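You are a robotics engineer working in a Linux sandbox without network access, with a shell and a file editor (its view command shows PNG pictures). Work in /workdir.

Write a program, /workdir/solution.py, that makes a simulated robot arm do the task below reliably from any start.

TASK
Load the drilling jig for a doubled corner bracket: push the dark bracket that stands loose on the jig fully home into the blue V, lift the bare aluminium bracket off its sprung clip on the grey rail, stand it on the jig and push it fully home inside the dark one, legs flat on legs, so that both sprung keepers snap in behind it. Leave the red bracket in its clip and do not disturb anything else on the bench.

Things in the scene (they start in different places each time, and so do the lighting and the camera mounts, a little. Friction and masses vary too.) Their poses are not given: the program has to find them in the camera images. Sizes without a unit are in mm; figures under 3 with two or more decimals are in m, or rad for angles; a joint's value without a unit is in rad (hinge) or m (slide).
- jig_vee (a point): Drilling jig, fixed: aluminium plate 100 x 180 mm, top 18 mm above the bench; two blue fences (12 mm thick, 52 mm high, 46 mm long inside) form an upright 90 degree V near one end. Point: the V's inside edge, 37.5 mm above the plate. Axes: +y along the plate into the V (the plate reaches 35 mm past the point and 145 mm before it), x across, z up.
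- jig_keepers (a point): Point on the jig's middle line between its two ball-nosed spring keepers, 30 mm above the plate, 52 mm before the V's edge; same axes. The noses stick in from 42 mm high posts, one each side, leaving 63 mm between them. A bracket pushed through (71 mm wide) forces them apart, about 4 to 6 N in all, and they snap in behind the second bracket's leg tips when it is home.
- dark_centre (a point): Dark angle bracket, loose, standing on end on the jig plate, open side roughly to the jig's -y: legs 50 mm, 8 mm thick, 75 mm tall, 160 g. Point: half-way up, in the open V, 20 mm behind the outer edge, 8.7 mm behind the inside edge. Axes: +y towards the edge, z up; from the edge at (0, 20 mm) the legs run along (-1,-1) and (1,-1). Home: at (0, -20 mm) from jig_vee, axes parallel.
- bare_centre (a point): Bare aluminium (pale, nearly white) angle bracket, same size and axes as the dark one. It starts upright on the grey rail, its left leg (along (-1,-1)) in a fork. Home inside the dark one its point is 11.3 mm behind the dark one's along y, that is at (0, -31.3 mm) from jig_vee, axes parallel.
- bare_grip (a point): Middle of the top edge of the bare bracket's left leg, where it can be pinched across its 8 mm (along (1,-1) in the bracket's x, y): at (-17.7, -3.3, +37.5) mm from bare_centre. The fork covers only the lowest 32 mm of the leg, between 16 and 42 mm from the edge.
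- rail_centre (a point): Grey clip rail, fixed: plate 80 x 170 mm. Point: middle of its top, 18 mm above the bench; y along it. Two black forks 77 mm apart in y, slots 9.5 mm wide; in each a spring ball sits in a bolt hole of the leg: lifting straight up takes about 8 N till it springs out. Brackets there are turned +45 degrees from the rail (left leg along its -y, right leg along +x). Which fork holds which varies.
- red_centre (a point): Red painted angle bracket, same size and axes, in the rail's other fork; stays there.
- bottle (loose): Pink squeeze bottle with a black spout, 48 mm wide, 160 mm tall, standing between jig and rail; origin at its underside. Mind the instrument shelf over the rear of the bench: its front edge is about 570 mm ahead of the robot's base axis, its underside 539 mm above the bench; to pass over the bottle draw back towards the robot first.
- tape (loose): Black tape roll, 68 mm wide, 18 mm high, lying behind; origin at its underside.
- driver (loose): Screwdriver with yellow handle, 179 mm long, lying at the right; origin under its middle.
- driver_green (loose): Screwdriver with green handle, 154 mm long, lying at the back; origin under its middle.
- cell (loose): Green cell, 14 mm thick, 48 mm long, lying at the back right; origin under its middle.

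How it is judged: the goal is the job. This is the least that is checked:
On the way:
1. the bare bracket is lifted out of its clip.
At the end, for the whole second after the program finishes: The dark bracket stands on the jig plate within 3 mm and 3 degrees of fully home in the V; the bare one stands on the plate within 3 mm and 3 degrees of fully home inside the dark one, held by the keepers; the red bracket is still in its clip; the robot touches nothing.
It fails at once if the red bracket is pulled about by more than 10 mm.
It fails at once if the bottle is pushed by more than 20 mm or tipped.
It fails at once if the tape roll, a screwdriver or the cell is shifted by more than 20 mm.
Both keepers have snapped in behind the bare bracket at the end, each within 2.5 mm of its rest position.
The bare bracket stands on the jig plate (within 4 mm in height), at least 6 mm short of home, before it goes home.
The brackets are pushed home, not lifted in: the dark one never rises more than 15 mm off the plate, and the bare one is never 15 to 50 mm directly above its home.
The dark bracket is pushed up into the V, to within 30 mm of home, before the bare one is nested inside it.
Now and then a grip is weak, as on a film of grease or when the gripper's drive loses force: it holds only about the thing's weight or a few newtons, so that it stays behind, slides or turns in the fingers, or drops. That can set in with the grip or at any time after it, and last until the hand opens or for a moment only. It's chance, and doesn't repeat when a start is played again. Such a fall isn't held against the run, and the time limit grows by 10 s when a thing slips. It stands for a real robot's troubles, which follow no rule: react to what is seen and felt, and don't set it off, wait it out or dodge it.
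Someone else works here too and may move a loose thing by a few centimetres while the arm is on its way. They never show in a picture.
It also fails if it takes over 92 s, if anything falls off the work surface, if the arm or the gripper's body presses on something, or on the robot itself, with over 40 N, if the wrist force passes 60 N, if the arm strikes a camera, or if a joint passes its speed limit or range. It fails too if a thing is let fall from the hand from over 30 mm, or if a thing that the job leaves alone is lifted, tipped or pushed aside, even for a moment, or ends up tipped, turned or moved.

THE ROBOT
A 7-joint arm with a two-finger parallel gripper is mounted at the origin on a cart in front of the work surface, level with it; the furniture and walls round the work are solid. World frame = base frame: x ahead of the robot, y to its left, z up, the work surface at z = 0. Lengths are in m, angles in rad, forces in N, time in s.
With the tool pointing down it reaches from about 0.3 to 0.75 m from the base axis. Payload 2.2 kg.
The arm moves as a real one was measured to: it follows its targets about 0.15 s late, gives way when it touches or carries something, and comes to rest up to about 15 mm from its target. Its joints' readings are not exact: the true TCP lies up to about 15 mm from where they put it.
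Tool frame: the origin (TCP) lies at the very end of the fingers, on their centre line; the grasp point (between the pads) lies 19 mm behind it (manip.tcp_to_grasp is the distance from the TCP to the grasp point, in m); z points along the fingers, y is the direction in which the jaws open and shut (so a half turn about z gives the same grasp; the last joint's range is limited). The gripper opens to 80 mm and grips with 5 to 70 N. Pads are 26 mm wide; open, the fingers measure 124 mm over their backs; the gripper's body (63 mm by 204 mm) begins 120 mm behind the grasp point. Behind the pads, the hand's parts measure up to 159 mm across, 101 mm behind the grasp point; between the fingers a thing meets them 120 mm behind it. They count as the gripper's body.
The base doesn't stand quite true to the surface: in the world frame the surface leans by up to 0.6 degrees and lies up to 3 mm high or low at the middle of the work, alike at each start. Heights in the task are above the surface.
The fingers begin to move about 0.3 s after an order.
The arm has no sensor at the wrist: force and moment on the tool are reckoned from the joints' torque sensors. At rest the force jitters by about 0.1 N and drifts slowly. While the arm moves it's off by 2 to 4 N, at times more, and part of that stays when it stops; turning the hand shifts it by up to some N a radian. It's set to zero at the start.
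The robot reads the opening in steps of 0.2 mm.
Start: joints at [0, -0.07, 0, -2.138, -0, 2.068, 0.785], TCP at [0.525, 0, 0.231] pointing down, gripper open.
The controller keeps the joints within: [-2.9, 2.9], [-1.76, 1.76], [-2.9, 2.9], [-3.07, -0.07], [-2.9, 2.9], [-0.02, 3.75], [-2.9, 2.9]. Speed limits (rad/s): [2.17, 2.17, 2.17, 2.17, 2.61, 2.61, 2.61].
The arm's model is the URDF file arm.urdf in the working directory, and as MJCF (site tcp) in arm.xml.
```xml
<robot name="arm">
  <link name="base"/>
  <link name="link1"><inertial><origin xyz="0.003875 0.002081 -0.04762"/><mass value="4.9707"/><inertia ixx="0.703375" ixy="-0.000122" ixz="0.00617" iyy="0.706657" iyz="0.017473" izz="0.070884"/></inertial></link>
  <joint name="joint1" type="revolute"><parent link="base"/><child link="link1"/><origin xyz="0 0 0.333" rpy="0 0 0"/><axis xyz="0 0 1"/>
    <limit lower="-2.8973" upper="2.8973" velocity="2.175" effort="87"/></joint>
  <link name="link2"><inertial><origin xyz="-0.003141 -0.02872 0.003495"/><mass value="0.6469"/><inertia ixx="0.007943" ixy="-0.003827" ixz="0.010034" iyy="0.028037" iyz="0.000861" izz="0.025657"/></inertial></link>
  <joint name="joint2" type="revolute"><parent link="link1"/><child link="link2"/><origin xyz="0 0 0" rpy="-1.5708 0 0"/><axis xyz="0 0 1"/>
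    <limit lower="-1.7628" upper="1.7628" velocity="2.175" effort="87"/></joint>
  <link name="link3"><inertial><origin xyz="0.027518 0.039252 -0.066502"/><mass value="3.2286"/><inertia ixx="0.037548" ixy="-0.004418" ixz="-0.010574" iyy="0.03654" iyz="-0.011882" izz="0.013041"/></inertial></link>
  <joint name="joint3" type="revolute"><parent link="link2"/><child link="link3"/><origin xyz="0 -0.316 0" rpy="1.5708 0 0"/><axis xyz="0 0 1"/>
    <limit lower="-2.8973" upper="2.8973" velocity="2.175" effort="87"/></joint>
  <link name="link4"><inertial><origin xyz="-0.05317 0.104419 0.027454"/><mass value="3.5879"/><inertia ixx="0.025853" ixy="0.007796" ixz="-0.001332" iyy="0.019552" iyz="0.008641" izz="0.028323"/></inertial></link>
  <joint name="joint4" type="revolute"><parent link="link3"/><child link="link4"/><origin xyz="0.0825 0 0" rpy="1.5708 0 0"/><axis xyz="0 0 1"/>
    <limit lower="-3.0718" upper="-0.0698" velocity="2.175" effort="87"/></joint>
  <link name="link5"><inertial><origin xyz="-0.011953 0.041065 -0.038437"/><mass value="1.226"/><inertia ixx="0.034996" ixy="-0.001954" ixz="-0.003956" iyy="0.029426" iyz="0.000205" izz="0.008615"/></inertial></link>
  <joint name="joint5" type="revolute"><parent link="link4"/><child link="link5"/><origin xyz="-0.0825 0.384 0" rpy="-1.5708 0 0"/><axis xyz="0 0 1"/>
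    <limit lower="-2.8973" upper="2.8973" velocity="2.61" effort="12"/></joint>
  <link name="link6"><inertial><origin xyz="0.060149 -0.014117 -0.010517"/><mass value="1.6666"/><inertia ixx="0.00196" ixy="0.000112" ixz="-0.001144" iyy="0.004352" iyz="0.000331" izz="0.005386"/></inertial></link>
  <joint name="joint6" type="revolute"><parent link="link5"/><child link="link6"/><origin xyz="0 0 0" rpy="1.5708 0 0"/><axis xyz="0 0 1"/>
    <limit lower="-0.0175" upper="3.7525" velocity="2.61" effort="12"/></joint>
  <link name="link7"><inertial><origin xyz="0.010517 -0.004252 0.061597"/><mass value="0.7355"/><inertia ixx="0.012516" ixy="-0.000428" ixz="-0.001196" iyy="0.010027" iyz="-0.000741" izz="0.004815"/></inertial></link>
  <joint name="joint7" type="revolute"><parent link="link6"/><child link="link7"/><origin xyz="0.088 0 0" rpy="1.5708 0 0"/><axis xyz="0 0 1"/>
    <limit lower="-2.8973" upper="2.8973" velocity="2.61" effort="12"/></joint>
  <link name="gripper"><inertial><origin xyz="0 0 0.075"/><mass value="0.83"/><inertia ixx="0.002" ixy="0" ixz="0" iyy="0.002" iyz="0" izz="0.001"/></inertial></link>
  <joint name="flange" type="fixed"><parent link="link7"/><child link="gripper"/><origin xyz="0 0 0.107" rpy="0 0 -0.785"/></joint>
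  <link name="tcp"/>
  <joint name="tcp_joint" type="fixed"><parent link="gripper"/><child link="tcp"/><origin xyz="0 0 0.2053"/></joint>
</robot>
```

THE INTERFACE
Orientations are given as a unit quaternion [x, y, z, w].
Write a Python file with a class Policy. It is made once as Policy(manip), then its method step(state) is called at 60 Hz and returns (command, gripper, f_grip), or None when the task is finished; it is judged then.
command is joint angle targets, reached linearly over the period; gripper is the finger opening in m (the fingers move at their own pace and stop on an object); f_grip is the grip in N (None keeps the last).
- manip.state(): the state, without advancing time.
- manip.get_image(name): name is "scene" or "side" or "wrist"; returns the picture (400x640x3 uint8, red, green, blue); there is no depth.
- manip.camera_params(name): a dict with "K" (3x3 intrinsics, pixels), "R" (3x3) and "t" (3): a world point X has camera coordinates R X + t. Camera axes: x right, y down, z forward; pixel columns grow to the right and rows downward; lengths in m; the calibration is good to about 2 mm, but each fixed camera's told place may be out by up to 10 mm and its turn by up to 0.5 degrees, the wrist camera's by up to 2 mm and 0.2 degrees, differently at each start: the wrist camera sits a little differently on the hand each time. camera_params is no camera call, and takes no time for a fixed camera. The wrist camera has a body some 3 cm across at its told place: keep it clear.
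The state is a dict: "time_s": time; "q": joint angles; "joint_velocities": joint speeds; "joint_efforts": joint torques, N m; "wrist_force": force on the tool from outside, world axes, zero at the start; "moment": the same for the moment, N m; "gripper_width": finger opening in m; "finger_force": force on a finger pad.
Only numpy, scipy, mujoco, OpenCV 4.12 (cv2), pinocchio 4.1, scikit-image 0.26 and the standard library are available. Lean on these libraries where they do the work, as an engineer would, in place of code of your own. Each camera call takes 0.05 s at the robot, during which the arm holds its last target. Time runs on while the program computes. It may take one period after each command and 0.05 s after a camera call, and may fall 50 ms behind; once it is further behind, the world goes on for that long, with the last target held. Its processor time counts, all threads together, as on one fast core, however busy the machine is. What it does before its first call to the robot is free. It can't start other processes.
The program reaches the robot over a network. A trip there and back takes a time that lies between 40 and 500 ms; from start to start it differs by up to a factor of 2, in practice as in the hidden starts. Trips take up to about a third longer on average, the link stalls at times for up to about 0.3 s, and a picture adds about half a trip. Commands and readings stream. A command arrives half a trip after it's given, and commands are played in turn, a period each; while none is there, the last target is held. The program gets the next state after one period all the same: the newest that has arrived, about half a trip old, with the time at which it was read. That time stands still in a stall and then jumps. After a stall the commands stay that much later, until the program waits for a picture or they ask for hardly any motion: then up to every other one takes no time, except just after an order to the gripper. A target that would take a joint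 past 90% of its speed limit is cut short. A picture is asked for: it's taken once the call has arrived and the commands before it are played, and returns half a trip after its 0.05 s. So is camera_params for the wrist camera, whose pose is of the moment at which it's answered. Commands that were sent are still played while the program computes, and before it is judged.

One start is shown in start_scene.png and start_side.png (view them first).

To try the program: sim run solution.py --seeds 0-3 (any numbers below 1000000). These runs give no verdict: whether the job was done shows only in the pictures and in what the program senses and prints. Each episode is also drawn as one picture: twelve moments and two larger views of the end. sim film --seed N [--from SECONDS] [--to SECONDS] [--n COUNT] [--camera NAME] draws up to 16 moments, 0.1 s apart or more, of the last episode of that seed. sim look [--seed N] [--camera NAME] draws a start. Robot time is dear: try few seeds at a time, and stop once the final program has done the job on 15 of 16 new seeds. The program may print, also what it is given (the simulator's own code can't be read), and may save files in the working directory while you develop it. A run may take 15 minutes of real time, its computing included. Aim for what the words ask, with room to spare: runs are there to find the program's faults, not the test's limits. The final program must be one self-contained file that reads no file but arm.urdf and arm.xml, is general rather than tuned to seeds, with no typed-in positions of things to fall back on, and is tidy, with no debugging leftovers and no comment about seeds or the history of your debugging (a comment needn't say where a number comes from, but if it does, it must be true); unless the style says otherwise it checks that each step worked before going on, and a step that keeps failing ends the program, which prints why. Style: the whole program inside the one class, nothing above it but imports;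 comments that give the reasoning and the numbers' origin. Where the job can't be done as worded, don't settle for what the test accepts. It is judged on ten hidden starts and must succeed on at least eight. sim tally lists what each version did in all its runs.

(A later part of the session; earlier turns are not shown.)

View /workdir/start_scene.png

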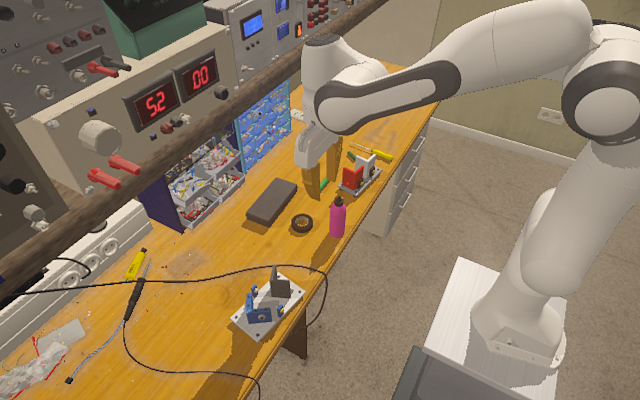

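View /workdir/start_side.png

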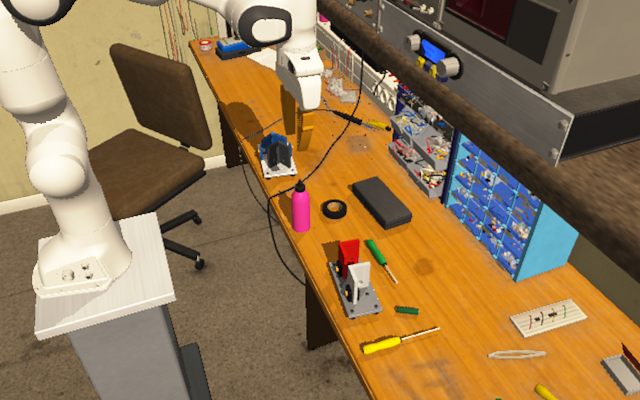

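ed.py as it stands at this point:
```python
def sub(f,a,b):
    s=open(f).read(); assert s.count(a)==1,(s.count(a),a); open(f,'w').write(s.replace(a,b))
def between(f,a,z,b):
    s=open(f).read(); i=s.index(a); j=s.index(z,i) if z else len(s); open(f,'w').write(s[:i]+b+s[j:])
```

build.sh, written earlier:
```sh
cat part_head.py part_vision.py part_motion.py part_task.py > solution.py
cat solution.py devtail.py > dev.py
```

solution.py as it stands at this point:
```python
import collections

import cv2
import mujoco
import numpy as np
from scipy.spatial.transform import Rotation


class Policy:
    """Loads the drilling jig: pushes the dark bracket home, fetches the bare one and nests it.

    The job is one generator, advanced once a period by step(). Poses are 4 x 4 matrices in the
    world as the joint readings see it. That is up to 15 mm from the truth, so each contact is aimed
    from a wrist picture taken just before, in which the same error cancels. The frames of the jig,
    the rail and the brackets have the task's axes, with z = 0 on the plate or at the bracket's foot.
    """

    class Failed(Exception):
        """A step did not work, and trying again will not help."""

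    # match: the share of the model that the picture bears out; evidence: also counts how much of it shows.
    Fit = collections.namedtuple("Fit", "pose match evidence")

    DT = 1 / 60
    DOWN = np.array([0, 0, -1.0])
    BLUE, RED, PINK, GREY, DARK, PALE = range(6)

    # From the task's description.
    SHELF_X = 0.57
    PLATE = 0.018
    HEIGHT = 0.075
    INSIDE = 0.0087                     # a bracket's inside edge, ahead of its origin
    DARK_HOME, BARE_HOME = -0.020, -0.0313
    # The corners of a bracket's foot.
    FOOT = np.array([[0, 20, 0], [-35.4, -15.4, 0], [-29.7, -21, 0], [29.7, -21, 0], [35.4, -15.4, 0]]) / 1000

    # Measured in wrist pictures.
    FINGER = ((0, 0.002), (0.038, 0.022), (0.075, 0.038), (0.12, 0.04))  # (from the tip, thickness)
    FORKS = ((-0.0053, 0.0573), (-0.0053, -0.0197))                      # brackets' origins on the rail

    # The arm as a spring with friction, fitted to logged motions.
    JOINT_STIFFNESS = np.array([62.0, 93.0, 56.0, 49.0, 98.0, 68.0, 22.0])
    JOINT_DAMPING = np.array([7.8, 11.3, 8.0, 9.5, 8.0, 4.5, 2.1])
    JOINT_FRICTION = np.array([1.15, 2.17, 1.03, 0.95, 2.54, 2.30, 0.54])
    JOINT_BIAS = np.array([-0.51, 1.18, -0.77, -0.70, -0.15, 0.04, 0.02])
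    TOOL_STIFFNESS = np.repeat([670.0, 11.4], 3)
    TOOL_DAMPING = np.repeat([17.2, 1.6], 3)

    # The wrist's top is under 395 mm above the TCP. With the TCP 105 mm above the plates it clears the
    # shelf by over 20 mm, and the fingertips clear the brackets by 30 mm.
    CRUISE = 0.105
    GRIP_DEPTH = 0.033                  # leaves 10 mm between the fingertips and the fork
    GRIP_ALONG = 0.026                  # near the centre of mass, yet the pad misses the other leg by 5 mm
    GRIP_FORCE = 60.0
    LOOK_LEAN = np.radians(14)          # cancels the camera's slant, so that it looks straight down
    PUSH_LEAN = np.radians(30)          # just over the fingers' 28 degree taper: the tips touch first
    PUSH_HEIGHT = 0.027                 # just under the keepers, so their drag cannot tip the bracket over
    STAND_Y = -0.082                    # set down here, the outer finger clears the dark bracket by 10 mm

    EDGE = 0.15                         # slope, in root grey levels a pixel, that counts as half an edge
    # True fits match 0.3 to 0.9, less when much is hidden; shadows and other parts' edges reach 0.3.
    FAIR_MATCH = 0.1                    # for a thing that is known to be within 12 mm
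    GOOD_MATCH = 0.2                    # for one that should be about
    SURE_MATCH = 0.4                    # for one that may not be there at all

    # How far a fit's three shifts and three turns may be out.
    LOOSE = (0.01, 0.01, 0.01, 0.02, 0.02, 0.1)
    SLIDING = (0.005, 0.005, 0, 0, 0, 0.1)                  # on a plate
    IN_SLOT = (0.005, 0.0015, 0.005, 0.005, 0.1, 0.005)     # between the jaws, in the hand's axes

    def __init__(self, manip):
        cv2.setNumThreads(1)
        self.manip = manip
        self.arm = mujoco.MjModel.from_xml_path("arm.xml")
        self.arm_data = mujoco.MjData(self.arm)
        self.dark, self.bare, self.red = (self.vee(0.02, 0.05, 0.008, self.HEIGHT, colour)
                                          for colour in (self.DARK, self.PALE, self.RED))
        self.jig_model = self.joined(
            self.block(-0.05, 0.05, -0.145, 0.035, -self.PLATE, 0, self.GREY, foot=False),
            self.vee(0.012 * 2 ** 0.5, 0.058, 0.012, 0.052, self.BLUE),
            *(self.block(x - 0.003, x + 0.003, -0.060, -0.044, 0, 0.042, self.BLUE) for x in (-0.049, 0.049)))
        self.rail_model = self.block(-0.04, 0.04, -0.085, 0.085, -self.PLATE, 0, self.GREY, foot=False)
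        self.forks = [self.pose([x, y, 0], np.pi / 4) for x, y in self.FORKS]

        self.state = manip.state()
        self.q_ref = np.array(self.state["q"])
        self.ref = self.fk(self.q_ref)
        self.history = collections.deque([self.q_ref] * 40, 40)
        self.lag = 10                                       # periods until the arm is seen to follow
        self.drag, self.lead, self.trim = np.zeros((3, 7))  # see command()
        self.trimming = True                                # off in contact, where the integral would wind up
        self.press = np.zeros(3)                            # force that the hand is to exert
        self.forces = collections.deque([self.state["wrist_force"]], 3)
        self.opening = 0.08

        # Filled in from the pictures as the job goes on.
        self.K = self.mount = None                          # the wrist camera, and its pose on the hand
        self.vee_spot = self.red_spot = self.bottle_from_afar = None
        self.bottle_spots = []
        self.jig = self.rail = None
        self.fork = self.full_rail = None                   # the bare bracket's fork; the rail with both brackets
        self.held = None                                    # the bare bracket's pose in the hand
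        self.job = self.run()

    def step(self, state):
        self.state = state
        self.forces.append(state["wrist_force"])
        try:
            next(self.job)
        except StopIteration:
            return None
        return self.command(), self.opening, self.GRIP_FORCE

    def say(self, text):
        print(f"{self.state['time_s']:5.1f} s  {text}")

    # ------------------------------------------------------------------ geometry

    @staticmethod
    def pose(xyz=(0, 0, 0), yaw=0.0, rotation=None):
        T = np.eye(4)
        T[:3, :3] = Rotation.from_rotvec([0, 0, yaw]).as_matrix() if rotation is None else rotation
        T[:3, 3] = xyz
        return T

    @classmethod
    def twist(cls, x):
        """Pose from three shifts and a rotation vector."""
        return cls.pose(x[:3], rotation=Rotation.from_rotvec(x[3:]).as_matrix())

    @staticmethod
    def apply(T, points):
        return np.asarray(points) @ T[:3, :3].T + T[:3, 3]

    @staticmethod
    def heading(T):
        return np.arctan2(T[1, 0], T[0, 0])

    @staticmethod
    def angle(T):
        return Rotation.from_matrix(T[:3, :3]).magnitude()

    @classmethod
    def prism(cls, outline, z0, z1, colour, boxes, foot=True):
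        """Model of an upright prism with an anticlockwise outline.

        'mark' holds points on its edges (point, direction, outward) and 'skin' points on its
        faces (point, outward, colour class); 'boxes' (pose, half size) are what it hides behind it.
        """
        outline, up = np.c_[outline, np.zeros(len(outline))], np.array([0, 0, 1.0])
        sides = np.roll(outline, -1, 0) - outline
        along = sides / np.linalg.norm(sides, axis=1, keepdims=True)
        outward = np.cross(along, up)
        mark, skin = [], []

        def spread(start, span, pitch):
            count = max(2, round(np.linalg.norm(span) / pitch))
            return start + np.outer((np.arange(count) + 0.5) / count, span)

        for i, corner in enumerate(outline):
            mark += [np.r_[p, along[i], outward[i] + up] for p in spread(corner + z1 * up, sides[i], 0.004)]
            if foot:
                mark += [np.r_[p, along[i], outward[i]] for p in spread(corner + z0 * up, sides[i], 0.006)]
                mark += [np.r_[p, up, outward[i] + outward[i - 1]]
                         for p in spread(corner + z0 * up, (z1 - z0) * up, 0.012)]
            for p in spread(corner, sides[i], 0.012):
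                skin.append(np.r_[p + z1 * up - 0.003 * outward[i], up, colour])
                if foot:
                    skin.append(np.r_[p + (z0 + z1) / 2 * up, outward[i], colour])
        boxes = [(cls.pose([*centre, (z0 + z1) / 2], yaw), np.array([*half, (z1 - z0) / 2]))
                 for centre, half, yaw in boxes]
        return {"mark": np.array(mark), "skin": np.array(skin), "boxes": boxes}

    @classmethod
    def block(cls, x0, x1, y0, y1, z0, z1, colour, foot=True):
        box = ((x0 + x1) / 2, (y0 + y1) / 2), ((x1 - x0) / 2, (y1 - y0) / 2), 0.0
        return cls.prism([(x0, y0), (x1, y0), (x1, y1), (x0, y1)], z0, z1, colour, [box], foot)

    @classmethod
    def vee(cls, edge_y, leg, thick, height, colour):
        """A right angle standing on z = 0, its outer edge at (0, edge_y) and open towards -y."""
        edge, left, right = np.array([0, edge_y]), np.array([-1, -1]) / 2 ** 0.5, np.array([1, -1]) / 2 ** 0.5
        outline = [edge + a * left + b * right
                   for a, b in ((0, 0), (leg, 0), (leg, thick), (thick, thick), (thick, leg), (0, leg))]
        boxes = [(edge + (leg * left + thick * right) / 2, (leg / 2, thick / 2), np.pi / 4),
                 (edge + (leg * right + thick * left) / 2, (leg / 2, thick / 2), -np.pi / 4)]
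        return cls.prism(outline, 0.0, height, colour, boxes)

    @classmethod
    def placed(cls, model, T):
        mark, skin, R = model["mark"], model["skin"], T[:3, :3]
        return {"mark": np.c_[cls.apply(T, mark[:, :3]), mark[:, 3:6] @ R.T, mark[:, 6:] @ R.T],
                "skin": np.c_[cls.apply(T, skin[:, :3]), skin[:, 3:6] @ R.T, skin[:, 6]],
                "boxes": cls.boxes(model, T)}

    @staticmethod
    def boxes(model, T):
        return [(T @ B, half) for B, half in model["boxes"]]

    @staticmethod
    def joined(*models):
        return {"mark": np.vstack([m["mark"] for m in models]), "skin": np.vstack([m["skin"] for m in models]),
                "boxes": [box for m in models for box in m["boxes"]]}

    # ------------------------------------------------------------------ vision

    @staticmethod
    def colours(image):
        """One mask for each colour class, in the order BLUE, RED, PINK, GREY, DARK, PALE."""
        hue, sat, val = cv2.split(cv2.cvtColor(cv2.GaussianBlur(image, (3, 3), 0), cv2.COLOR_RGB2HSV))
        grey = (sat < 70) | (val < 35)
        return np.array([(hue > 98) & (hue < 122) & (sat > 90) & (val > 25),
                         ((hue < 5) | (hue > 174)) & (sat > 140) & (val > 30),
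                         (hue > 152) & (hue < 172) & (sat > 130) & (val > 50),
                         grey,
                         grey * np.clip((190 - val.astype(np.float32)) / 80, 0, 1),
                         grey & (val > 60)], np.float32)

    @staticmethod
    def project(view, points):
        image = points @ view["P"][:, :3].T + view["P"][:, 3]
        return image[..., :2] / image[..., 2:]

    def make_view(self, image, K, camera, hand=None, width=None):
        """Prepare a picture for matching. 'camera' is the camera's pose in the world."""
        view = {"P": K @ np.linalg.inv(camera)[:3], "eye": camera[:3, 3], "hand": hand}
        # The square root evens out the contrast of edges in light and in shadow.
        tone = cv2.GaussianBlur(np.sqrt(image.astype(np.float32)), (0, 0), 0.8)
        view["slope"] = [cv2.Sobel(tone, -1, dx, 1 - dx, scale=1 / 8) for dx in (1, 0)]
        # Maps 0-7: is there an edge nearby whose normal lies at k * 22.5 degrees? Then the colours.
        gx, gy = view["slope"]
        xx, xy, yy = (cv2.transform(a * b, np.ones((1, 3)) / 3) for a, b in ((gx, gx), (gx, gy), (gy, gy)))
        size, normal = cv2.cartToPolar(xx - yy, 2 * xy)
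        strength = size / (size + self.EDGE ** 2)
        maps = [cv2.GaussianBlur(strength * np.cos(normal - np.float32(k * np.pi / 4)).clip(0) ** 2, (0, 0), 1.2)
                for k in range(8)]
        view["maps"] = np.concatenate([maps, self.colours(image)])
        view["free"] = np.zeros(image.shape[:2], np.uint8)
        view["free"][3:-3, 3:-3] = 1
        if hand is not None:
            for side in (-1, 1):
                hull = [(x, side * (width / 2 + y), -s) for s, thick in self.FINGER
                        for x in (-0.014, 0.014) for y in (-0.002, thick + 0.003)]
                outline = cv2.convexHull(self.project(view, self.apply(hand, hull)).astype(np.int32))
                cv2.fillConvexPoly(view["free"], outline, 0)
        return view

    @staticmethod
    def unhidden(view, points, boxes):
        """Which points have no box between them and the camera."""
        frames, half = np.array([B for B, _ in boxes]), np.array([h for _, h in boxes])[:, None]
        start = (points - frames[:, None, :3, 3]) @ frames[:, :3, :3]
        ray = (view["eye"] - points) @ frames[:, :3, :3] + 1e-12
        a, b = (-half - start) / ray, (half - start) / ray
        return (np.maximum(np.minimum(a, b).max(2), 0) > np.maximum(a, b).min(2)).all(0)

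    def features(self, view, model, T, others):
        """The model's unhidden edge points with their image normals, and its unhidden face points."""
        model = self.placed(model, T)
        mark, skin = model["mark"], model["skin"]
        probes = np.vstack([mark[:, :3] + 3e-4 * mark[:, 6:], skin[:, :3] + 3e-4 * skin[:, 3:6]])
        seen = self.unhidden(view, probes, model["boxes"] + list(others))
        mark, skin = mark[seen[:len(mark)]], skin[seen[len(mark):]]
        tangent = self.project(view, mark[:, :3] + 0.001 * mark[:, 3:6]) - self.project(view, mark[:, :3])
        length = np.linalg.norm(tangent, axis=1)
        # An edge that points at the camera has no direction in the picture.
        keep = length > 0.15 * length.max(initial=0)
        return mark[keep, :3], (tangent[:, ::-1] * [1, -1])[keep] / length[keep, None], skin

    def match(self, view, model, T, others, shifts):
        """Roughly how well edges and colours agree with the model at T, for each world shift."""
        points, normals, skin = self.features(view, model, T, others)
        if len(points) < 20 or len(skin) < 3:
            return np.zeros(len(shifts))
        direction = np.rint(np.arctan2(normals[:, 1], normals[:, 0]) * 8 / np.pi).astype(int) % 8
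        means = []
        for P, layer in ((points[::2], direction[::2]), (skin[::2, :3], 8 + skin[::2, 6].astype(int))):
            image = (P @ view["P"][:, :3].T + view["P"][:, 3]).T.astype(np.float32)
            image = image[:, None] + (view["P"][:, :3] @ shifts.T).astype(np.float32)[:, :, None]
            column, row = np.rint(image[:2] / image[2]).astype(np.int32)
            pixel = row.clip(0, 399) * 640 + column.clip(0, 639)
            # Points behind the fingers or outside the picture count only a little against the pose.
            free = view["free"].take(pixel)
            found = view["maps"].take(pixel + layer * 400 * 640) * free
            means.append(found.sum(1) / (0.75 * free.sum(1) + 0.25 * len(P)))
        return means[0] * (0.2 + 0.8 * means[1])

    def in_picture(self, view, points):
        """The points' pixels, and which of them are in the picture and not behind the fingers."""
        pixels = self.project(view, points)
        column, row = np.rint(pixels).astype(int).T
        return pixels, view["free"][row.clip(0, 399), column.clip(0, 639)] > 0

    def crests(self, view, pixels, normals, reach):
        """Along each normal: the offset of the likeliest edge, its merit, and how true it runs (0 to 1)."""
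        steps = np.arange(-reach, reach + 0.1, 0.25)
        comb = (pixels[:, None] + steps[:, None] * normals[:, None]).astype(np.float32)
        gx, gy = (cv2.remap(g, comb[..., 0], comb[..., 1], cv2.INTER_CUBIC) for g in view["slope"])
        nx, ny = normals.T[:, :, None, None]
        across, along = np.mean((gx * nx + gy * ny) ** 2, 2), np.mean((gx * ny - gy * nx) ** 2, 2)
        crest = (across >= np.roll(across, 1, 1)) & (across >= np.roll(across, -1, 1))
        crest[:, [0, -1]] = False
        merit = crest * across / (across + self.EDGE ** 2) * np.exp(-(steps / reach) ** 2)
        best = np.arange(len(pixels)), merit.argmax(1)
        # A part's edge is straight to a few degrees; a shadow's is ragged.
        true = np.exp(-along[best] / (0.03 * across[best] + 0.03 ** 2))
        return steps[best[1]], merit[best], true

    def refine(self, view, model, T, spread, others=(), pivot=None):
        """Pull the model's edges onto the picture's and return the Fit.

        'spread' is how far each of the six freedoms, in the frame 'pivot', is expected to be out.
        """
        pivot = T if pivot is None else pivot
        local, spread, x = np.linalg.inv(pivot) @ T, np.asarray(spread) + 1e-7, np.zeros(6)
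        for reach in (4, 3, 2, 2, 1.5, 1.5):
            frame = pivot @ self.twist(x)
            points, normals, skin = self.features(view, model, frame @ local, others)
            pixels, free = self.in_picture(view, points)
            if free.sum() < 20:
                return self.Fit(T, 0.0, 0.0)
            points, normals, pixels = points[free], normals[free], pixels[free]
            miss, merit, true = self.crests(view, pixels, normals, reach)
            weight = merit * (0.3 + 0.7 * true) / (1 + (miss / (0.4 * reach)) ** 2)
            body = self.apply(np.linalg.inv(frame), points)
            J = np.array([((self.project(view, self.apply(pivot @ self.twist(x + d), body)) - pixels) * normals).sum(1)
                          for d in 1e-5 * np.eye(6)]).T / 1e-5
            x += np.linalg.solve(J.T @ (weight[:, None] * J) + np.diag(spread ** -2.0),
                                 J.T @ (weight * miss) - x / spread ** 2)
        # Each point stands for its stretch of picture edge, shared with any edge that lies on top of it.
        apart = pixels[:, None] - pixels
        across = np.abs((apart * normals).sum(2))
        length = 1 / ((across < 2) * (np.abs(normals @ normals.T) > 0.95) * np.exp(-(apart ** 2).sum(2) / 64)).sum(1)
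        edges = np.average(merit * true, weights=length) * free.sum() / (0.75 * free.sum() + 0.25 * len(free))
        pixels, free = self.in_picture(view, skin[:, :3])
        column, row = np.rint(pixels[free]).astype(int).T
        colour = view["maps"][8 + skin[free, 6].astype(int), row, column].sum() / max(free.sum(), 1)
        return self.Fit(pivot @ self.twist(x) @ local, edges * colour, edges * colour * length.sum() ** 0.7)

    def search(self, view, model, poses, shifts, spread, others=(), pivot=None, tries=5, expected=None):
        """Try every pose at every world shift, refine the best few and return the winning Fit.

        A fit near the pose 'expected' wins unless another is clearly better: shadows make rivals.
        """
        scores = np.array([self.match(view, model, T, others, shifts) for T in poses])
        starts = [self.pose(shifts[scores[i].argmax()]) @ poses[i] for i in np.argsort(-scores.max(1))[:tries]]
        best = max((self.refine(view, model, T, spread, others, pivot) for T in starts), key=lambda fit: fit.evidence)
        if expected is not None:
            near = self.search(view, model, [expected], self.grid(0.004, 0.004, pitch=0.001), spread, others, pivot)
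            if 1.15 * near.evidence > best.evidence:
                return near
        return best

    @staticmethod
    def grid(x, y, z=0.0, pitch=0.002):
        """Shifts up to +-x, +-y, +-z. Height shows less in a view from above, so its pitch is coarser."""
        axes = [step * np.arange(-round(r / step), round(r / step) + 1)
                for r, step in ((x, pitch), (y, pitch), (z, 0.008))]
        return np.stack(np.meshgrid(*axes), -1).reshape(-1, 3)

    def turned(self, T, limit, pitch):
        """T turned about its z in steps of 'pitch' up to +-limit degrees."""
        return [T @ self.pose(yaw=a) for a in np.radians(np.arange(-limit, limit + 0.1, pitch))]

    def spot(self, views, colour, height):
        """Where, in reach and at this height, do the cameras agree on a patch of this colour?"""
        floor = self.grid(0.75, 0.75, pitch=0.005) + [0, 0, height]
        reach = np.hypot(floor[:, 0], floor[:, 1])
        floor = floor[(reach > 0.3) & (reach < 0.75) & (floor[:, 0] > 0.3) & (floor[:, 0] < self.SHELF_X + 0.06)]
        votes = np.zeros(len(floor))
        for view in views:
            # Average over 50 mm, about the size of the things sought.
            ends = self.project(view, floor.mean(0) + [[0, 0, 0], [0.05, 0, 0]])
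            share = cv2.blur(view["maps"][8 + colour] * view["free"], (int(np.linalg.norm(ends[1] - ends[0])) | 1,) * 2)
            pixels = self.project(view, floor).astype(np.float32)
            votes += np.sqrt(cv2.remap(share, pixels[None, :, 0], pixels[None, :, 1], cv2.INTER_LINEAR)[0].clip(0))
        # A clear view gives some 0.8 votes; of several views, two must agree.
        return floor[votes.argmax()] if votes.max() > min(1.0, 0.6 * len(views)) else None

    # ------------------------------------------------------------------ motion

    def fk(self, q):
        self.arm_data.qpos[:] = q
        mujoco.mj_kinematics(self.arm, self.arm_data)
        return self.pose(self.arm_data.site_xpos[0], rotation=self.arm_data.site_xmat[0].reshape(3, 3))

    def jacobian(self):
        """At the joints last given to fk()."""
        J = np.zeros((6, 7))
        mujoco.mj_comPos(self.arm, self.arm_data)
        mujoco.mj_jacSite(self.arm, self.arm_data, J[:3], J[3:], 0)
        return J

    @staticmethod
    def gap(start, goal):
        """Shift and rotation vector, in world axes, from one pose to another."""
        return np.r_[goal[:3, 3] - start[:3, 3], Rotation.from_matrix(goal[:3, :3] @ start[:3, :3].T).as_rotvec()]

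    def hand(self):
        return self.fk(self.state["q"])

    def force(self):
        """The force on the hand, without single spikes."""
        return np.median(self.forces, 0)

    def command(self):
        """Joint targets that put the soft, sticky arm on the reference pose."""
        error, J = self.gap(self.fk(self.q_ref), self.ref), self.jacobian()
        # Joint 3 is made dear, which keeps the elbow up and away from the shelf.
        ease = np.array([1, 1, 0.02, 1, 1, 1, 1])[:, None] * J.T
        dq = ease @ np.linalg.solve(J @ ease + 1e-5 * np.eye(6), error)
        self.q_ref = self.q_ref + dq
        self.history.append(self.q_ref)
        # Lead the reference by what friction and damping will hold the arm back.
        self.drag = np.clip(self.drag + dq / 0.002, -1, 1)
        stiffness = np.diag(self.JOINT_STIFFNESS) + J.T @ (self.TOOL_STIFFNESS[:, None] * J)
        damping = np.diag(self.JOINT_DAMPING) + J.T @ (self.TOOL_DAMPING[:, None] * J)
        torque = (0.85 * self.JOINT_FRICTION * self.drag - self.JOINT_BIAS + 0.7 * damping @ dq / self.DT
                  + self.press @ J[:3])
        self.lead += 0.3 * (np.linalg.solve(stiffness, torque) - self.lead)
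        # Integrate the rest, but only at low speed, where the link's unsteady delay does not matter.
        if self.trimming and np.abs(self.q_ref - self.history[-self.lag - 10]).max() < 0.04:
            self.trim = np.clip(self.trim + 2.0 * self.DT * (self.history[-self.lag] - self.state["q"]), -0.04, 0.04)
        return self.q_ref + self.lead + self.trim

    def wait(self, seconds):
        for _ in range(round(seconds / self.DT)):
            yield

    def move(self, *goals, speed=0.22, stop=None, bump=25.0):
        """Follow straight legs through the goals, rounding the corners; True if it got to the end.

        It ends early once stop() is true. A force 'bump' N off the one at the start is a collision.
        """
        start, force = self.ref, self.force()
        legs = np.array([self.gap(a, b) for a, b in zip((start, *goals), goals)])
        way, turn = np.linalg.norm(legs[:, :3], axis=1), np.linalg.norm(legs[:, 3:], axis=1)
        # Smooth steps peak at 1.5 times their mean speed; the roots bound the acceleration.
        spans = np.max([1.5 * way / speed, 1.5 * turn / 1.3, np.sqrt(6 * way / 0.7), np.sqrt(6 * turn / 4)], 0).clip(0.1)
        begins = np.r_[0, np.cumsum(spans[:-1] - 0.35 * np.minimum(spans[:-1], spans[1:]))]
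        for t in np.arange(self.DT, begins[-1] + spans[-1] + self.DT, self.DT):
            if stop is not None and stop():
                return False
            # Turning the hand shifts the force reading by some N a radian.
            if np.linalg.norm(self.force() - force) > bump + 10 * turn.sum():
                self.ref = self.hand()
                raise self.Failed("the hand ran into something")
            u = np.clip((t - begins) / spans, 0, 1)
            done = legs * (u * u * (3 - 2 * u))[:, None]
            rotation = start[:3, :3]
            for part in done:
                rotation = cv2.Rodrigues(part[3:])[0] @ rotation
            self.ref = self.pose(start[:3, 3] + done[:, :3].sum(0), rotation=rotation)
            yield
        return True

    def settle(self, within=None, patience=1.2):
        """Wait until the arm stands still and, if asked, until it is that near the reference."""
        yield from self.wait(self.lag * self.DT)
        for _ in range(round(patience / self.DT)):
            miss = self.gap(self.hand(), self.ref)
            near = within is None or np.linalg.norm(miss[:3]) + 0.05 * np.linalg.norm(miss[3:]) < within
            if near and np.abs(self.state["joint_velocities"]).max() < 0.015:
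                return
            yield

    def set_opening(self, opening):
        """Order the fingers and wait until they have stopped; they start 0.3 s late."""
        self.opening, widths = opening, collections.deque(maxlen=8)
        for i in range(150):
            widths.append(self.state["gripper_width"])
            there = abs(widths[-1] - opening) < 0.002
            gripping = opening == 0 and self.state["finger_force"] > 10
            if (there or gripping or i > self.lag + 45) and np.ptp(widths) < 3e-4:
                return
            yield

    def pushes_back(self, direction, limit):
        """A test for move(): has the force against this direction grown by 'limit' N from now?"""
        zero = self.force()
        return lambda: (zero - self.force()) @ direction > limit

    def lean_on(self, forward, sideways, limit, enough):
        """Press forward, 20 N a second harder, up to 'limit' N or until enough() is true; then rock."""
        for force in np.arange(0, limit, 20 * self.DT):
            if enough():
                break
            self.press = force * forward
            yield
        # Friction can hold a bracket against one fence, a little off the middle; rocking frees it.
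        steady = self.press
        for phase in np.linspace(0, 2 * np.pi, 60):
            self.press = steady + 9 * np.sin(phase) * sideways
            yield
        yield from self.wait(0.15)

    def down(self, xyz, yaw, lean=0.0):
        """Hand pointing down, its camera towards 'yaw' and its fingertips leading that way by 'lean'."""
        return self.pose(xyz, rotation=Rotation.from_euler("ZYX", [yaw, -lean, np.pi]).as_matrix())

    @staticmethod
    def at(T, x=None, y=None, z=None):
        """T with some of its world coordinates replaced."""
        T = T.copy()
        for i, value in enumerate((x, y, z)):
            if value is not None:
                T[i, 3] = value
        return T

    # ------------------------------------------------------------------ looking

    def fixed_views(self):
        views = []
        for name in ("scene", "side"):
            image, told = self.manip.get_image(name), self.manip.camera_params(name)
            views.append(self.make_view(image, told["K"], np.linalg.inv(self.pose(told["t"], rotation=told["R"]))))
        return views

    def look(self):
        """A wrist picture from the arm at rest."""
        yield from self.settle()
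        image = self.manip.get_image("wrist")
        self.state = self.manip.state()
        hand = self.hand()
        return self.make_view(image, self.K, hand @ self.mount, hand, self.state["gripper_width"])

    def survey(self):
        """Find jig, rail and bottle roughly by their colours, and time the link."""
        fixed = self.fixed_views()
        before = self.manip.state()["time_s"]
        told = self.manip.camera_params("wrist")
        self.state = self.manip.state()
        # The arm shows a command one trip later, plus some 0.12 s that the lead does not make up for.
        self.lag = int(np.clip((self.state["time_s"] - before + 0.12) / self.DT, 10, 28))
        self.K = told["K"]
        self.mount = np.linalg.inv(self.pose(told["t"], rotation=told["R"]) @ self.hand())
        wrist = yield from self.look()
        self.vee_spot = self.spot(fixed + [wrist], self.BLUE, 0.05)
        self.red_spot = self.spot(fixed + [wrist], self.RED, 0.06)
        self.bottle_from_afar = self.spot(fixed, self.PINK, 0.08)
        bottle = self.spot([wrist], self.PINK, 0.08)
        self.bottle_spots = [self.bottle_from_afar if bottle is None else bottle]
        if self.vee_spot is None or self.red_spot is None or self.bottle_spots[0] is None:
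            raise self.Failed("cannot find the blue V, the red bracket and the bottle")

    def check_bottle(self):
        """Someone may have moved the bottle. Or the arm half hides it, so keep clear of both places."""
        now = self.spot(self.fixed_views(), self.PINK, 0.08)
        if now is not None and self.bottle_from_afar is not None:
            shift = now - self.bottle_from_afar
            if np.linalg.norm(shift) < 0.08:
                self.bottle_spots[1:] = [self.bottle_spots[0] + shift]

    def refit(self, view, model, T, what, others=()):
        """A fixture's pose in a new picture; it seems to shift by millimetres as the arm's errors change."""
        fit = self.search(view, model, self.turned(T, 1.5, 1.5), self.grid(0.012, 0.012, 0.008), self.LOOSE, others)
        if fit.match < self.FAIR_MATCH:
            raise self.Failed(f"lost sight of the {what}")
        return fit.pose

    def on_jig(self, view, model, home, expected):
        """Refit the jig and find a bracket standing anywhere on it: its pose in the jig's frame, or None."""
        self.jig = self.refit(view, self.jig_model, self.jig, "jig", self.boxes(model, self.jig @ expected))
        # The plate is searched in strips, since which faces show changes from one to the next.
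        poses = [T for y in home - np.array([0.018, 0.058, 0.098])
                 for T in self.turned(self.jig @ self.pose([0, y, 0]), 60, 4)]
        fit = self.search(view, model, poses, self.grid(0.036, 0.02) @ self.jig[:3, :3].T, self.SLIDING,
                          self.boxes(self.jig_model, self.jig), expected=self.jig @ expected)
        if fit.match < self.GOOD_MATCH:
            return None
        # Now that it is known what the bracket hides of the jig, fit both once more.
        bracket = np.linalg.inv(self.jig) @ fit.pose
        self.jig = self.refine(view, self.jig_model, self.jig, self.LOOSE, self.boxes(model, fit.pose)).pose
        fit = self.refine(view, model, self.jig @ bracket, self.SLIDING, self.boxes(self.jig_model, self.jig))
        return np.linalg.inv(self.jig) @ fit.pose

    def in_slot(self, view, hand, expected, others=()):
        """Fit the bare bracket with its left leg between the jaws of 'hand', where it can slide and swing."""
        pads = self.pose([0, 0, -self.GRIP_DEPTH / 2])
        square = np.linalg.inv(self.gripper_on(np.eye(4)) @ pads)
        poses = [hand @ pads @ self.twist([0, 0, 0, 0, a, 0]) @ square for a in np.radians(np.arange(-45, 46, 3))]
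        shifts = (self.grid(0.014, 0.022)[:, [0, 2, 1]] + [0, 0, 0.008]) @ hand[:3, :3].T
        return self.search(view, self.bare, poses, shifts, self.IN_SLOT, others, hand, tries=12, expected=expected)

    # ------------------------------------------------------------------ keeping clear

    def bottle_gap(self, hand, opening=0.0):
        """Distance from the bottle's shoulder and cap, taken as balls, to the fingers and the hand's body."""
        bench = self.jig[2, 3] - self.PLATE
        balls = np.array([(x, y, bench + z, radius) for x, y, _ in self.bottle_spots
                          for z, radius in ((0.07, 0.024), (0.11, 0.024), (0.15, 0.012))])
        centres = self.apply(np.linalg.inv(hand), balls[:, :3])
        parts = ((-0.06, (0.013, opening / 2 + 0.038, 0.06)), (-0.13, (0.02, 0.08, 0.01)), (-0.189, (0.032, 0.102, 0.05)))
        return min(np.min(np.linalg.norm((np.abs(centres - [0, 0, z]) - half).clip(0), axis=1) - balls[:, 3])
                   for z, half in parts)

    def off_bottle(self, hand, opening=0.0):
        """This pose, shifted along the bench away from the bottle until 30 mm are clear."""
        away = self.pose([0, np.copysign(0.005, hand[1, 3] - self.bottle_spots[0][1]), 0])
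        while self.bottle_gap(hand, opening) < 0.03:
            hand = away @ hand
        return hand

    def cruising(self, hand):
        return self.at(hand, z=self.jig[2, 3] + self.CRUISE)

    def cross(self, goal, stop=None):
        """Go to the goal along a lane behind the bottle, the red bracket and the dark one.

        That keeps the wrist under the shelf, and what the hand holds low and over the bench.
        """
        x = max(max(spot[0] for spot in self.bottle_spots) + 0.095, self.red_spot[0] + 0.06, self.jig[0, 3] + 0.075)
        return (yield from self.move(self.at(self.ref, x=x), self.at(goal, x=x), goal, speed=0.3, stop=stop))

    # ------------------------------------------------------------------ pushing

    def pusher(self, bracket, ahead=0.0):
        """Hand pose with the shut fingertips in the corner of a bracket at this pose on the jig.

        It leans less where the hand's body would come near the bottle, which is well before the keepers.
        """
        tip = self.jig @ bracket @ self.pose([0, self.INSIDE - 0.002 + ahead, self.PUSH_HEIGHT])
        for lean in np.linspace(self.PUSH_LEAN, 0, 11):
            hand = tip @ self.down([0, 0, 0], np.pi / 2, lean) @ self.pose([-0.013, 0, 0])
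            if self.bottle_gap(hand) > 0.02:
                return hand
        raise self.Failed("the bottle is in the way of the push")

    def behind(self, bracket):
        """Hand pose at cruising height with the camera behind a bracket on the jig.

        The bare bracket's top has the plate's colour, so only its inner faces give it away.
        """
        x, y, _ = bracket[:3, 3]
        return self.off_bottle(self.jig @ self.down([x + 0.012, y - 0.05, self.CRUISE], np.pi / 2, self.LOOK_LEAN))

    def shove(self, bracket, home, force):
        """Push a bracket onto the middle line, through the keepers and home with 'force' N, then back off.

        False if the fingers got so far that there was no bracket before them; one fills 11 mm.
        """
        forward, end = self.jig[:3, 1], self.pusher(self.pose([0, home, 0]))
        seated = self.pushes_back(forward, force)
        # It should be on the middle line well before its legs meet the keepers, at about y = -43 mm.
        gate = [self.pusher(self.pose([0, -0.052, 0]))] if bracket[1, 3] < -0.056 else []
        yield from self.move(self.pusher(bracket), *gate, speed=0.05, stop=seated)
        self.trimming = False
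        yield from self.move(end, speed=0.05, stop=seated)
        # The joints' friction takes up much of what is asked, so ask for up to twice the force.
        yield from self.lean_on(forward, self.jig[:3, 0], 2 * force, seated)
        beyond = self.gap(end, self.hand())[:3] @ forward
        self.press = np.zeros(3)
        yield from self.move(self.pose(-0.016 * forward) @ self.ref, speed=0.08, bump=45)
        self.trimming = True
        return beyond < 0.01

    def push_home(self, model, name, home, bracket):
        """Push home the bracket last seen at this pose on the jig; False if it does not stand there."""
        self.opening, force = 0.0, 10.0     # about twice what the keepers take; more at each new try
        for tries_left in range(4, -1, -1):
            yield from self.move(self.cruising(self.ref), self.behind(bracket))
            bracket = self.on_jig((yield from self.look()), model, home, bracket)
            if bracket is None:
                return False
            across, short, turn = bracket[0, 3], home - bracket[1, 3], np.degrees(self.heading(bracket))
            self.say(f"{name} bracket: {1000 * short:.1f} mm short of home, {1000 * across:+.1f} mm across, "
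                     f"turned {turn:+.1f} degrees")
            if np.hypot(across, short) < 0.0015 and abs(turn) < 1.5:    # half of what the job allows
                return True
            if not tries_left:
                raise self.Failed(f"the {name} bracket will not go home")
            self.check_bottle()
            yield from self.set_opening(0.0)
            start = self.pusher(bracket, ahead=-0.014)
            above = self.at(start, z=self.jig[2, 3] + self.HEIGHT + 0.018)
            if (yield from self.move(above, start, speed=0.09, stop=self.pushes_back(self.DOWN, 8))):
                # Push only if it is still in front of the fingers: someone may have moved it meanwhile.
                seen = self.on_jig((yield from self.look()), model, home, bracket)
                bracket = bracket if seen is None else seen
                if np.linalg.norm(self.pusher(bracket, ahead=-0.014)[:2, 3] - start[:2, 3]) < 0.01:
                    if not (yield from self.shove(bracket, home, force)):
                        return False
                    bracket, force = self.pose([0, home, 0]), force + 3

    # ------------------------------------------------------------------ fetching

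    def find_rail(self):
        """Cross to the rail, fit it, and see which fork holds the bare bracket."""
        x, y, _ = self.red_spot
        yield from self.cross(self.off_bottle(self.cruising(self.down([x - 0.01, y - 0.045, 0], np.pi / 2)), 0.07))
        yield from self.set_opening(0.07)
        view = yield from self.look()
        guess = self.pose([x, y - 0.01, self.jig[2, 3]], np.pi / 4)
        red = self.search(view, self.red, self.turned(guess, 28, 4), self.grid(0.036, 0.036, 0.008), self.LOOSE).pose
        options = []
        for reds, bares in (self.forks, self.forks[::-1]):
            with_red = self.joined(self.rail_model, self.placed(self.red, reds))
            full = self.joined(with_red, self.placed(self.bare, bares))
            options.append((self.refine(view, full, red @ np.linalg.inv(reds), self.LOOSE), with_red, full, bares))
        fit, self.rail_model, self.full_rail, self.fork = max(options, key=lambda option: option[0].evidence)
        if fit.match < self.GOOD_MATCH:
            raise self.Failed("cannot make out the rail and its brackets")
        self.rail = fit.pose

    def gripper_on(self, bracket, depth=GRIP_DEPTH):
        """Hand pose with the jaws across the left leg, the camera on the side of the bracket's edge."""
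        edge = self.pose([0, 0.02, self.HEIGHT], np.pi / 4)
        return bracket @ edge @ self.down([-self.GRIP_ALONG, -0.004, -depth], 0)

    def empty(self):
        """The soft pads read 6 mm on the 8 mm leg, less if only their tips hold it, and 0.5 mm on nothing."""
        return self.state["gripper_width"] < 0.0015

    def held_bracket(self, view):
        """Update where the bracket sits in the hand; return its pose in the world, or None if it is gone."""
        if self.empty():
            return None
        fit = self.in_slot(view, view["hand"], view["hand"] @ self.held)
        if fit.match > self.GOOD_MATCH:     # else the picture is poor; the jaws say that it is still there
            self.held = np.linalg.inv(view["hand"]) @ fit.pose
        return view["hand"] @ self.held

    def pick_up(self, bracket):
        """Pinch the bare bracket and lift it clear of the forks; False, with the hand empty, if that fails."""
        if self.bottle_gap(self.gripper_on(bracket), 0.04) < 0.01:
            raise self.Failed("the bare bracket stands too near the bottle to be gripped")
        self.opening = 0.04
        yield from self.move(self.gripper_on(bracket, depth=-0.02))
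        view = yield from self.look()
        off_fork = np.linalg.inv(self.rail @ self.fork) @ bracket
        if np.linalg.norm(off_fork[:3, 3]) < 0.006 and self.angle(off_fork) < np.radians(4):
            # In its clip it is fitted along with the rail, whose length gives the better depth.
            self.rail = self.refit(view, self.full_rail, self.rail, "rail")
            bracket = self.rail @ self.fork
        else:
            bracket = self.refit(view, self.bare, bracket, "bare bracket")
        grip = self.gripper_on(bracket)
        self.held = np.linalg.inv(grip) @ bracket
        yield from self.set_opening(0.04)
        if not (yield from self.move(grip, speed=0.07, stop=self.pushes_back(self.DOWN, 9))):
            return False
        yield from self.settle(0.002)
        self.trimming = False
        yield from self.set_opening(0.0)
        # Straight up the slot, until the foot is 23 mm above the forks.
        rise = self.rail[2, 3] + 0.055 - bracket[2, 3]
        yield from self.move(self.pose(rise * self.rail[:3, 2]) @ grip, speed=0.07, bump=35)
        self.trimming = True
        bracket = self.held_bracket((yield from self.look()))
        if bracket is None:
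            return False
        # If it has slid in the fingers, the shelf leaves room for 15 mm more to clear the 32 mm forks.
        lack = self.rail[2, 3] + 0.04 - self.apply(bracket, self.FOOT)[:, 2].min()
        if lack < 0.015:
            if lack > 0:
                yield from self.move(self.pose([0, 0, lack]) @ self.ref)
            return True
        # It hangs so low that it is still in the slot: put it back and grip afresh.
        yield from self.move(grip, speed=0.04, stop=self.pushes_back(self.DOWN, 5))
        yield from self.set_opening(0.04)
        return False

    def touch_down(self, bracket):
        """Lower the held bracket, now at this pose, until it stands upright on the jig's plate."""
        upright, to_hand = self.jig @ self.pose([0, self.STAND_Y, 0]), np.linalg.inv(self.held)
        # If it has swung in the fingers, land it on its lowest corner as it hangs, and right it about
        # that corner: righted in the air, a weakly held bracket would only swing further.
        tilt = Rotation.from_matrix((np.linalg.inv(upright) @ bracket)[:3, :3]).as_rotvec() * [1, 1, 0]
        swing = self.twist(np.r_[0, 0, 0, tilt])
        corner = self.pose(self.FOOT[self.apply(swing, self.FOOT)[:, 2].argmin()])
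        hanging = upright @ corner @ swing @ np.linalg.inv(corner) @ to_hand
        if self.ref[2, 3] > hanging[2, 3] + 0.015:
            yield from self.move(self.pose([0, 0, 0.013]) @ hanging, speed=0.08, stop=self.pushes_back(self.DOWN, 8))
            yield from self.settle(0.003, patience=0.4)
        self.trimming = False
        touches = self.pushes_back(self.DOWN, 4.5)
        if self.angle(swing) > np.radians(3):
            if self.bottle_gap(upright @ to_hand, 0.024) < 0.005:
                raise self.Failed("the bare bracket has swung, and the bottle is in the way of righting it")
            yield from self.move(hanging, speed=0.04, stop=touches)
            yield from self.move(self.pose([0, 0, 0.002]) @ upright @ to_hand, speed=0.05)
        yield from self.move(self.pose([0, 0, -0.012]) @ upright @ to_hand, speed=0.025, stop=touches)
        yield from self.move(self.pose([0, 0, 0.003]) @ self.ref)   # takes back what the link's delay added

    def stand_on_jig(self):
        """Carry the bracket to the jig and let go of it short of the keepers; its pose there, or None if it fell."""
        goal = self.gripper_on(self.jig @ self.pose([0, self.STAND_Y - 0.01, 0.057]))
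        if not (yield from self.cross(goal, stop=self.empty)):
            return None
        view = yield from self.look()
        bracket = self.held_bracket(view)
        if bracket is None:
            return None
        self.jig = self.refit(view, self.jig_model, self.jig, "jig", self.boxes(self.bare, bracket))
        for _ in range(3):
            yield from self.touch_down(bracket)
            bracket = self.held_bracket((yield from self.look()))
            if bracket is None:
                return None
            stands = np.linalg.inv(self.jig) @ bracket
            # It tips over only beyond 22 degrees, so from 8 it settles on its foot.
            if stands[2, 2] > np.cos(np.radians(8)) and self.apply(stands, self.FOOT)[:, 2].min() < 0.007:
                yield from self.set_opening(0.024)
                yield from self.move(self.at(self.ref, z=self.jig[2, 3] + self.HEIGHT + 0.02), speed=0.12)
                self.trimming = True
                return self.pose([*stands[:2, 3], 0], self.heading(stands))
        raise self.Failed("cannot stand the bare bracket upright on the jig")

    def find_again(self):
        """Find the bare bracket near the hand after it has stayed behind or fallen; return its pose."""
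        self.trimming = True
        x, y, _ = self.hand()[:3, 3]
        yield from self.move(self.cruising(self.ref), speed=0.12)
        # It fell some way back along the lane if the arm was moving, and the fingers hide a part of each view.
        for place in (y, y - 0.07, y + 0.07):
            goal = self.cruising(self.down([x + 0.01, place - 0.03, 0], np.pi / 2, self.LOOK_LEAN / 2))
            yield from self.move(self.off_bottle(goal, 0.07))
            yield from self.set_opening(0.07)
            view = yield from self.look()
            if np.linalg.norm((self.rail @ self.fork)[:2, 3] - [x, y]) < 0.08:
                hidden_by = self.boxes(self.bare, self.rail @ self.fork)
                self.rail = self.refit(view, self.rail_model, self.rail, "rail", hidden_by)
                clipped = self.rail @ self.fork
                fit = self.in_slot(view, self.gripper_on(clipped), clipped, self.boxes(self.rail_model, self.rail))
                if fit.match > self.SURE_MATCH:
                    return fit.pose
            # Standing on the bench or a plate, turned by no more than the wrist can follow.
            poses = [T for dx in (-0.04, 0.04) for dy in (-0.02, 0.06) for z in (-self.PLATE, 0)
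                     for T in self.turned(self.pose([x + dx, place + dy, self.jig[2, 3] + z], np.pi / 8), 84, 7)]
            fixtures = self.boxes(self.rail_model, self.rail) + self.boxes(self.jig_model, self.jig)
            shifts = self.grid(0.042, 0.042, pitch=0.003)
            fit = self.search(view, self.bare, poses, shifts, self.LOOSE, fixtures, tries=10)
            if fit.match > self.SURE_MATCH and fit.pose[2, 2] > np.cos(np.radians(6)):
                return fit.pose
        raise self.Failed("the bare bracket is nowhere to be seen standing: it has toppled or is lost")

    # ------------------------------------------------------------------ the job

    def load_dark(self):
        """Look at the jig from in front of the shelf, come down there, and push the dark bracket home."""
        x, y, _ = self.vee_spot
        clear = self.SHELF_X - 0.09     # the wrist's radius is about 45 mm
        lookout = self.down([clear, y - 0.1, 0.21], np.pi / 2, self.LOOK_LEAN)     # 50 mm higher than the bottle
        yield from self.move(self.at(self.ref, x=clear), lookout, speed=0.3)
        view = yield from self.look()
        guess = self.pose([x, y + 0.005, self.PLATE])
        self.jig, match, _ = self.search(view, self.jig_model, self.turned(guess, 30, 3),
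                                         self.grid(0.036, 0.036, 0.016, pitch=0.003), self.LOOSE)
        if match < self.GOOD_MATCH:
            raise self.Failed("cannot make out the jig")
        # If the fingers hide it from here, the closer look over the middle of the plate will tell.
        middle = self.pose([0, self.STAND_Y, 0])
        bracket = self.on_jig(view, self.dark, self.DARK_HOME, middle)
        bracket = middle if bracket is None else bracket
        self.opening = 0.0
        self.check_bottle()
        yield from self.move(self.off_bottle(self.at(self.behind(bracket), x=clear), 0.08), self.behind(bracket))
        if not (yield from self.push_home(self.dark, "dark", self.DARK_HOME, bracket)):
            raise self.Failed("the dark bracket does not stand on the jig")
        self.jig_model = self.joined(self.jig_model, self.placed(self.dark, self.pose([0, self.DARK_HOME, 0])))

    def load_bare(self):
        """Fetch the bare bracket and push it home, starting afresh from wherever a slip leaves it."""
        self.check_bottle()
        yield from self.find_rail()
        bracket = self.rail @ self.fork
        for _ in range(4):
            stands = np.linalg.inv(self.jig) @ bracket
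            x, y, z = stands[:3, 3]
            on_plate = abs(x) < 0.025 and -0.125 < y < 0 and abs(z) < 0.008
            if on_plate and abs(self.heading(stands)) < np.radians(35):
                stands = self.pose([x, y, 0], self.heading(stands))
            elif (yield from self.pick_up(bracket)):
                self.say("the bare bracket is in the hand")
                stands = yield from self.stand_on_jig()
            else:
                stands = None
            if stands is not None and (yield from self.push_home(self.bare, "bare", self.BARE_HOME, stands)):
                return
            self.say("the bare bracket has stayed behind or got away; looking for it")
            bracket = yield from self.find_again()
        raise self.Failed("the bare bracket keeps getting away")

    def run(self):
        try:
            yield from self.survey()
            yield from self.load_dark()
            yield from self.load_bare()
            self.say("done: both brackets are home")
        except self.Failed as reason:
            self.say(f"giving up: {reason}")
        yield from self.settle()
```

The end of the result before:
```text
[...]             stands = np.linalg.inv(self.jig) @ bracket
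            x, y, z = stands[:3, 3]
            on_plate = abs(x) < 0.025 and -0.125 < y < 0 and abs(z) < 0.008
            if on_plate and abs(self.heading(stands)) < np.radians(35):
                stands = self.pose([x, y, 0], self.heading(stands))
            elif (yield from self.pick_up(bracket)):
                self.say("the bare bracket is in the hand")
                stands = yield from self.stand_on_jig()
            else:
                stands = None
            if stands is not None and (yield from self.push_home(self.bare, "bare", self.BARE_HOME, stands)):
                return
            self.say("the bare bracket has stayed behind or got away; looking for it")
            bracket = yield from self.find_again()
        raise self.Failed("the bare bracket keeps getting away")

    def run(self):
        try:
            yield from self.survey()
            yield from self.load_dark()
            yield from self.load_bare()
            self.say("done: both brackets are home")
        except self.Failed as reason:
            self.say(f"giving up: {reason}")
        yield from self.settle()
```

```bash
cd /workdir; python - <<'E'
from ed import *
sub('part_task.py','The soft pads read 6 mm on the 8 mm leg, less if only their tips hold it, and 0.5 mm on nothing.','The soft pads read 5 to 6 mm on the 8 mm leg, and 0.5 mm on nothing.')
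sub('part_task.py','''        x = max(max(spot[0] for spot in self.bottle_spots) + 0.095, self.red_spot[0] + 0.06, self.jig[0, 3] + 0.075)
''','''        x = max(self.red_spot[0] + 0.06, self.jig[0, 3] + 0.075, *(spot[0] + 0.095 for spot in self.bottle_spots))
''')
sub('part_task.py','''        bottle = self.spot([wrist], self.PINK, 0.08)
''','''        bottle = self.spot([wrist], self.PINK, 0.08)    # the wrist's view shares the joint readings' error
''')
sub('part_task.py','''        parts = ((-0.06, (0.013, opening / 2 + 0.038, 0.06)), (-0.13, (0.02, 0.08, 0.01)), (-0.189, (0.032, 0.102, 0.05)))
''','''        parts = ((-0.06, (0.013, opening / 2 + 0.038, 0.06)),   # boxes as (middle along the tool, half size)
                 (-0.13, (0.02, 0.08, 0.01)), (-0.189, (0.032, 0.102, 0.05)))
''')
sub('part_task.py',"Distance from the bottle's shoulder and cap, taken as balls, to","Distance from the bottle, taken as three balls, to")
E
sh build.sh; awk 'length>120{print FNR": "length}' solution.py; sim run solution.py --seeds 100-103
```

```text
439: 121
seed 100: ran (47.91 s, 1.51 s of it while the program computed)
  peaks (forces smoothed over 0.04 s; joint_speed as a share of its limit): {'wrist_N': 19.3, 'joint_speed': 0.67}
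  printed:
      5.7 s  dark bracket: 65.8 mm short of home, -3.0 mm across, turned +5.2 degrees
     14.8 s  dark bracket: -0.5 mm short of home, +0.2 mm across, turned -0.1 degrees
     26.6 s  the bare bracket is in the hand
     37.2 s  bare bracket: 53.8 mm short of home, +3.7 mm across, turned -0.6 degrees
     46.3 s  bare bracket: 0.0 mm short of home, +0.0 mm across, turned -0.3 degrees
     46.3 s  done: both brackets are home
seed 101: ran (49.11 s, 1.71 s of it while the program computed)
  peaks (forces smoothed over 0.04 s; joint_speed as a share of its limit): {'wrist_N': 20.68, 'joint_speed': 0.75}
  printed:
      6.0 s  dark bracket: 68.9 mm short of home, -2.7 mm across, turned -1.1 degrees
     15.9 s  dark bracket: -0.5 mm short of home, +0.2 mm across, turned +0.1 degrees
     27.2 s  the bare bracket is in the hand
     38.4 s  bare bracket: 51.6 mm short of home, +0.7 mm across, turned +0.3 degrees
     47.4 s  bare bracket: 0.1 mm short of home, +0.0 mm across, turned -0.0 degrees
     47.4 s  done: both brackets are home
seed 102: ran (46.78 s, 1.63 s of it while the program computed)
  peaks (forces smoothed over 0.04 s; joint_speed as a share of its limit): {'wrist_N': 18.86, 'joint_speed': 0.66}
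  printed:
      5.8 s  dark bracket: 85.3 mm short of home, -3.0 mm across, turned +11.3 degrees
     15.8 s  dark bracket: -0.6 mm short of home, +0.1 mm across, turned +0.0 degrees
     26.5 s  the bare bracket is in the hand
     37.0 s  bare bracket: 48.6 mm short of home, +2.2 mm across, turned +0.3 degrees
     45.1 s  bare bracket: 0.1 mm short of home, -0.0 mm across, turned -0.3 degrees
     45.1 s  done: both brackets are home
seed 103: ran (51.68 s, 1.61 s of it while the program computed)
  peaks (forces smoothed over 0.04 s; joint_speed as a share of its limit): {'wrist_N': 16.88, 'joint_speed': 0.79}
  printed:
      7.2 s  dark bracket: 76.8 mm short of home, -0.8 mm across, turned -2.4 degrees
     17.1 s  dark bracket: -0.6 mm short of home, +0.1 mm across, turned -0.1 degrees
     28.9 s  the bare bracket is in the hand
     40.0 s  bare bracket: 52.2 mm short of home, +1.4 mm across, turned -0.4 degrees
     50.0 s  bare bracket: -0.1 mm short of home, -0.1 mm across, turned +0.2 degrees
     50.0 s  done: both brackets are home
seed 100 drawn, picture: /workdir/pics/film_26_100.png
seed 101 drawn, picture: /workdir/pics/film_26_101.png
seed 102 drawn, picture: /workdir/pics/film_26_102.png
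seed 103 drawn, picture: /workdir/pics/film_26_103.png
4 run
```

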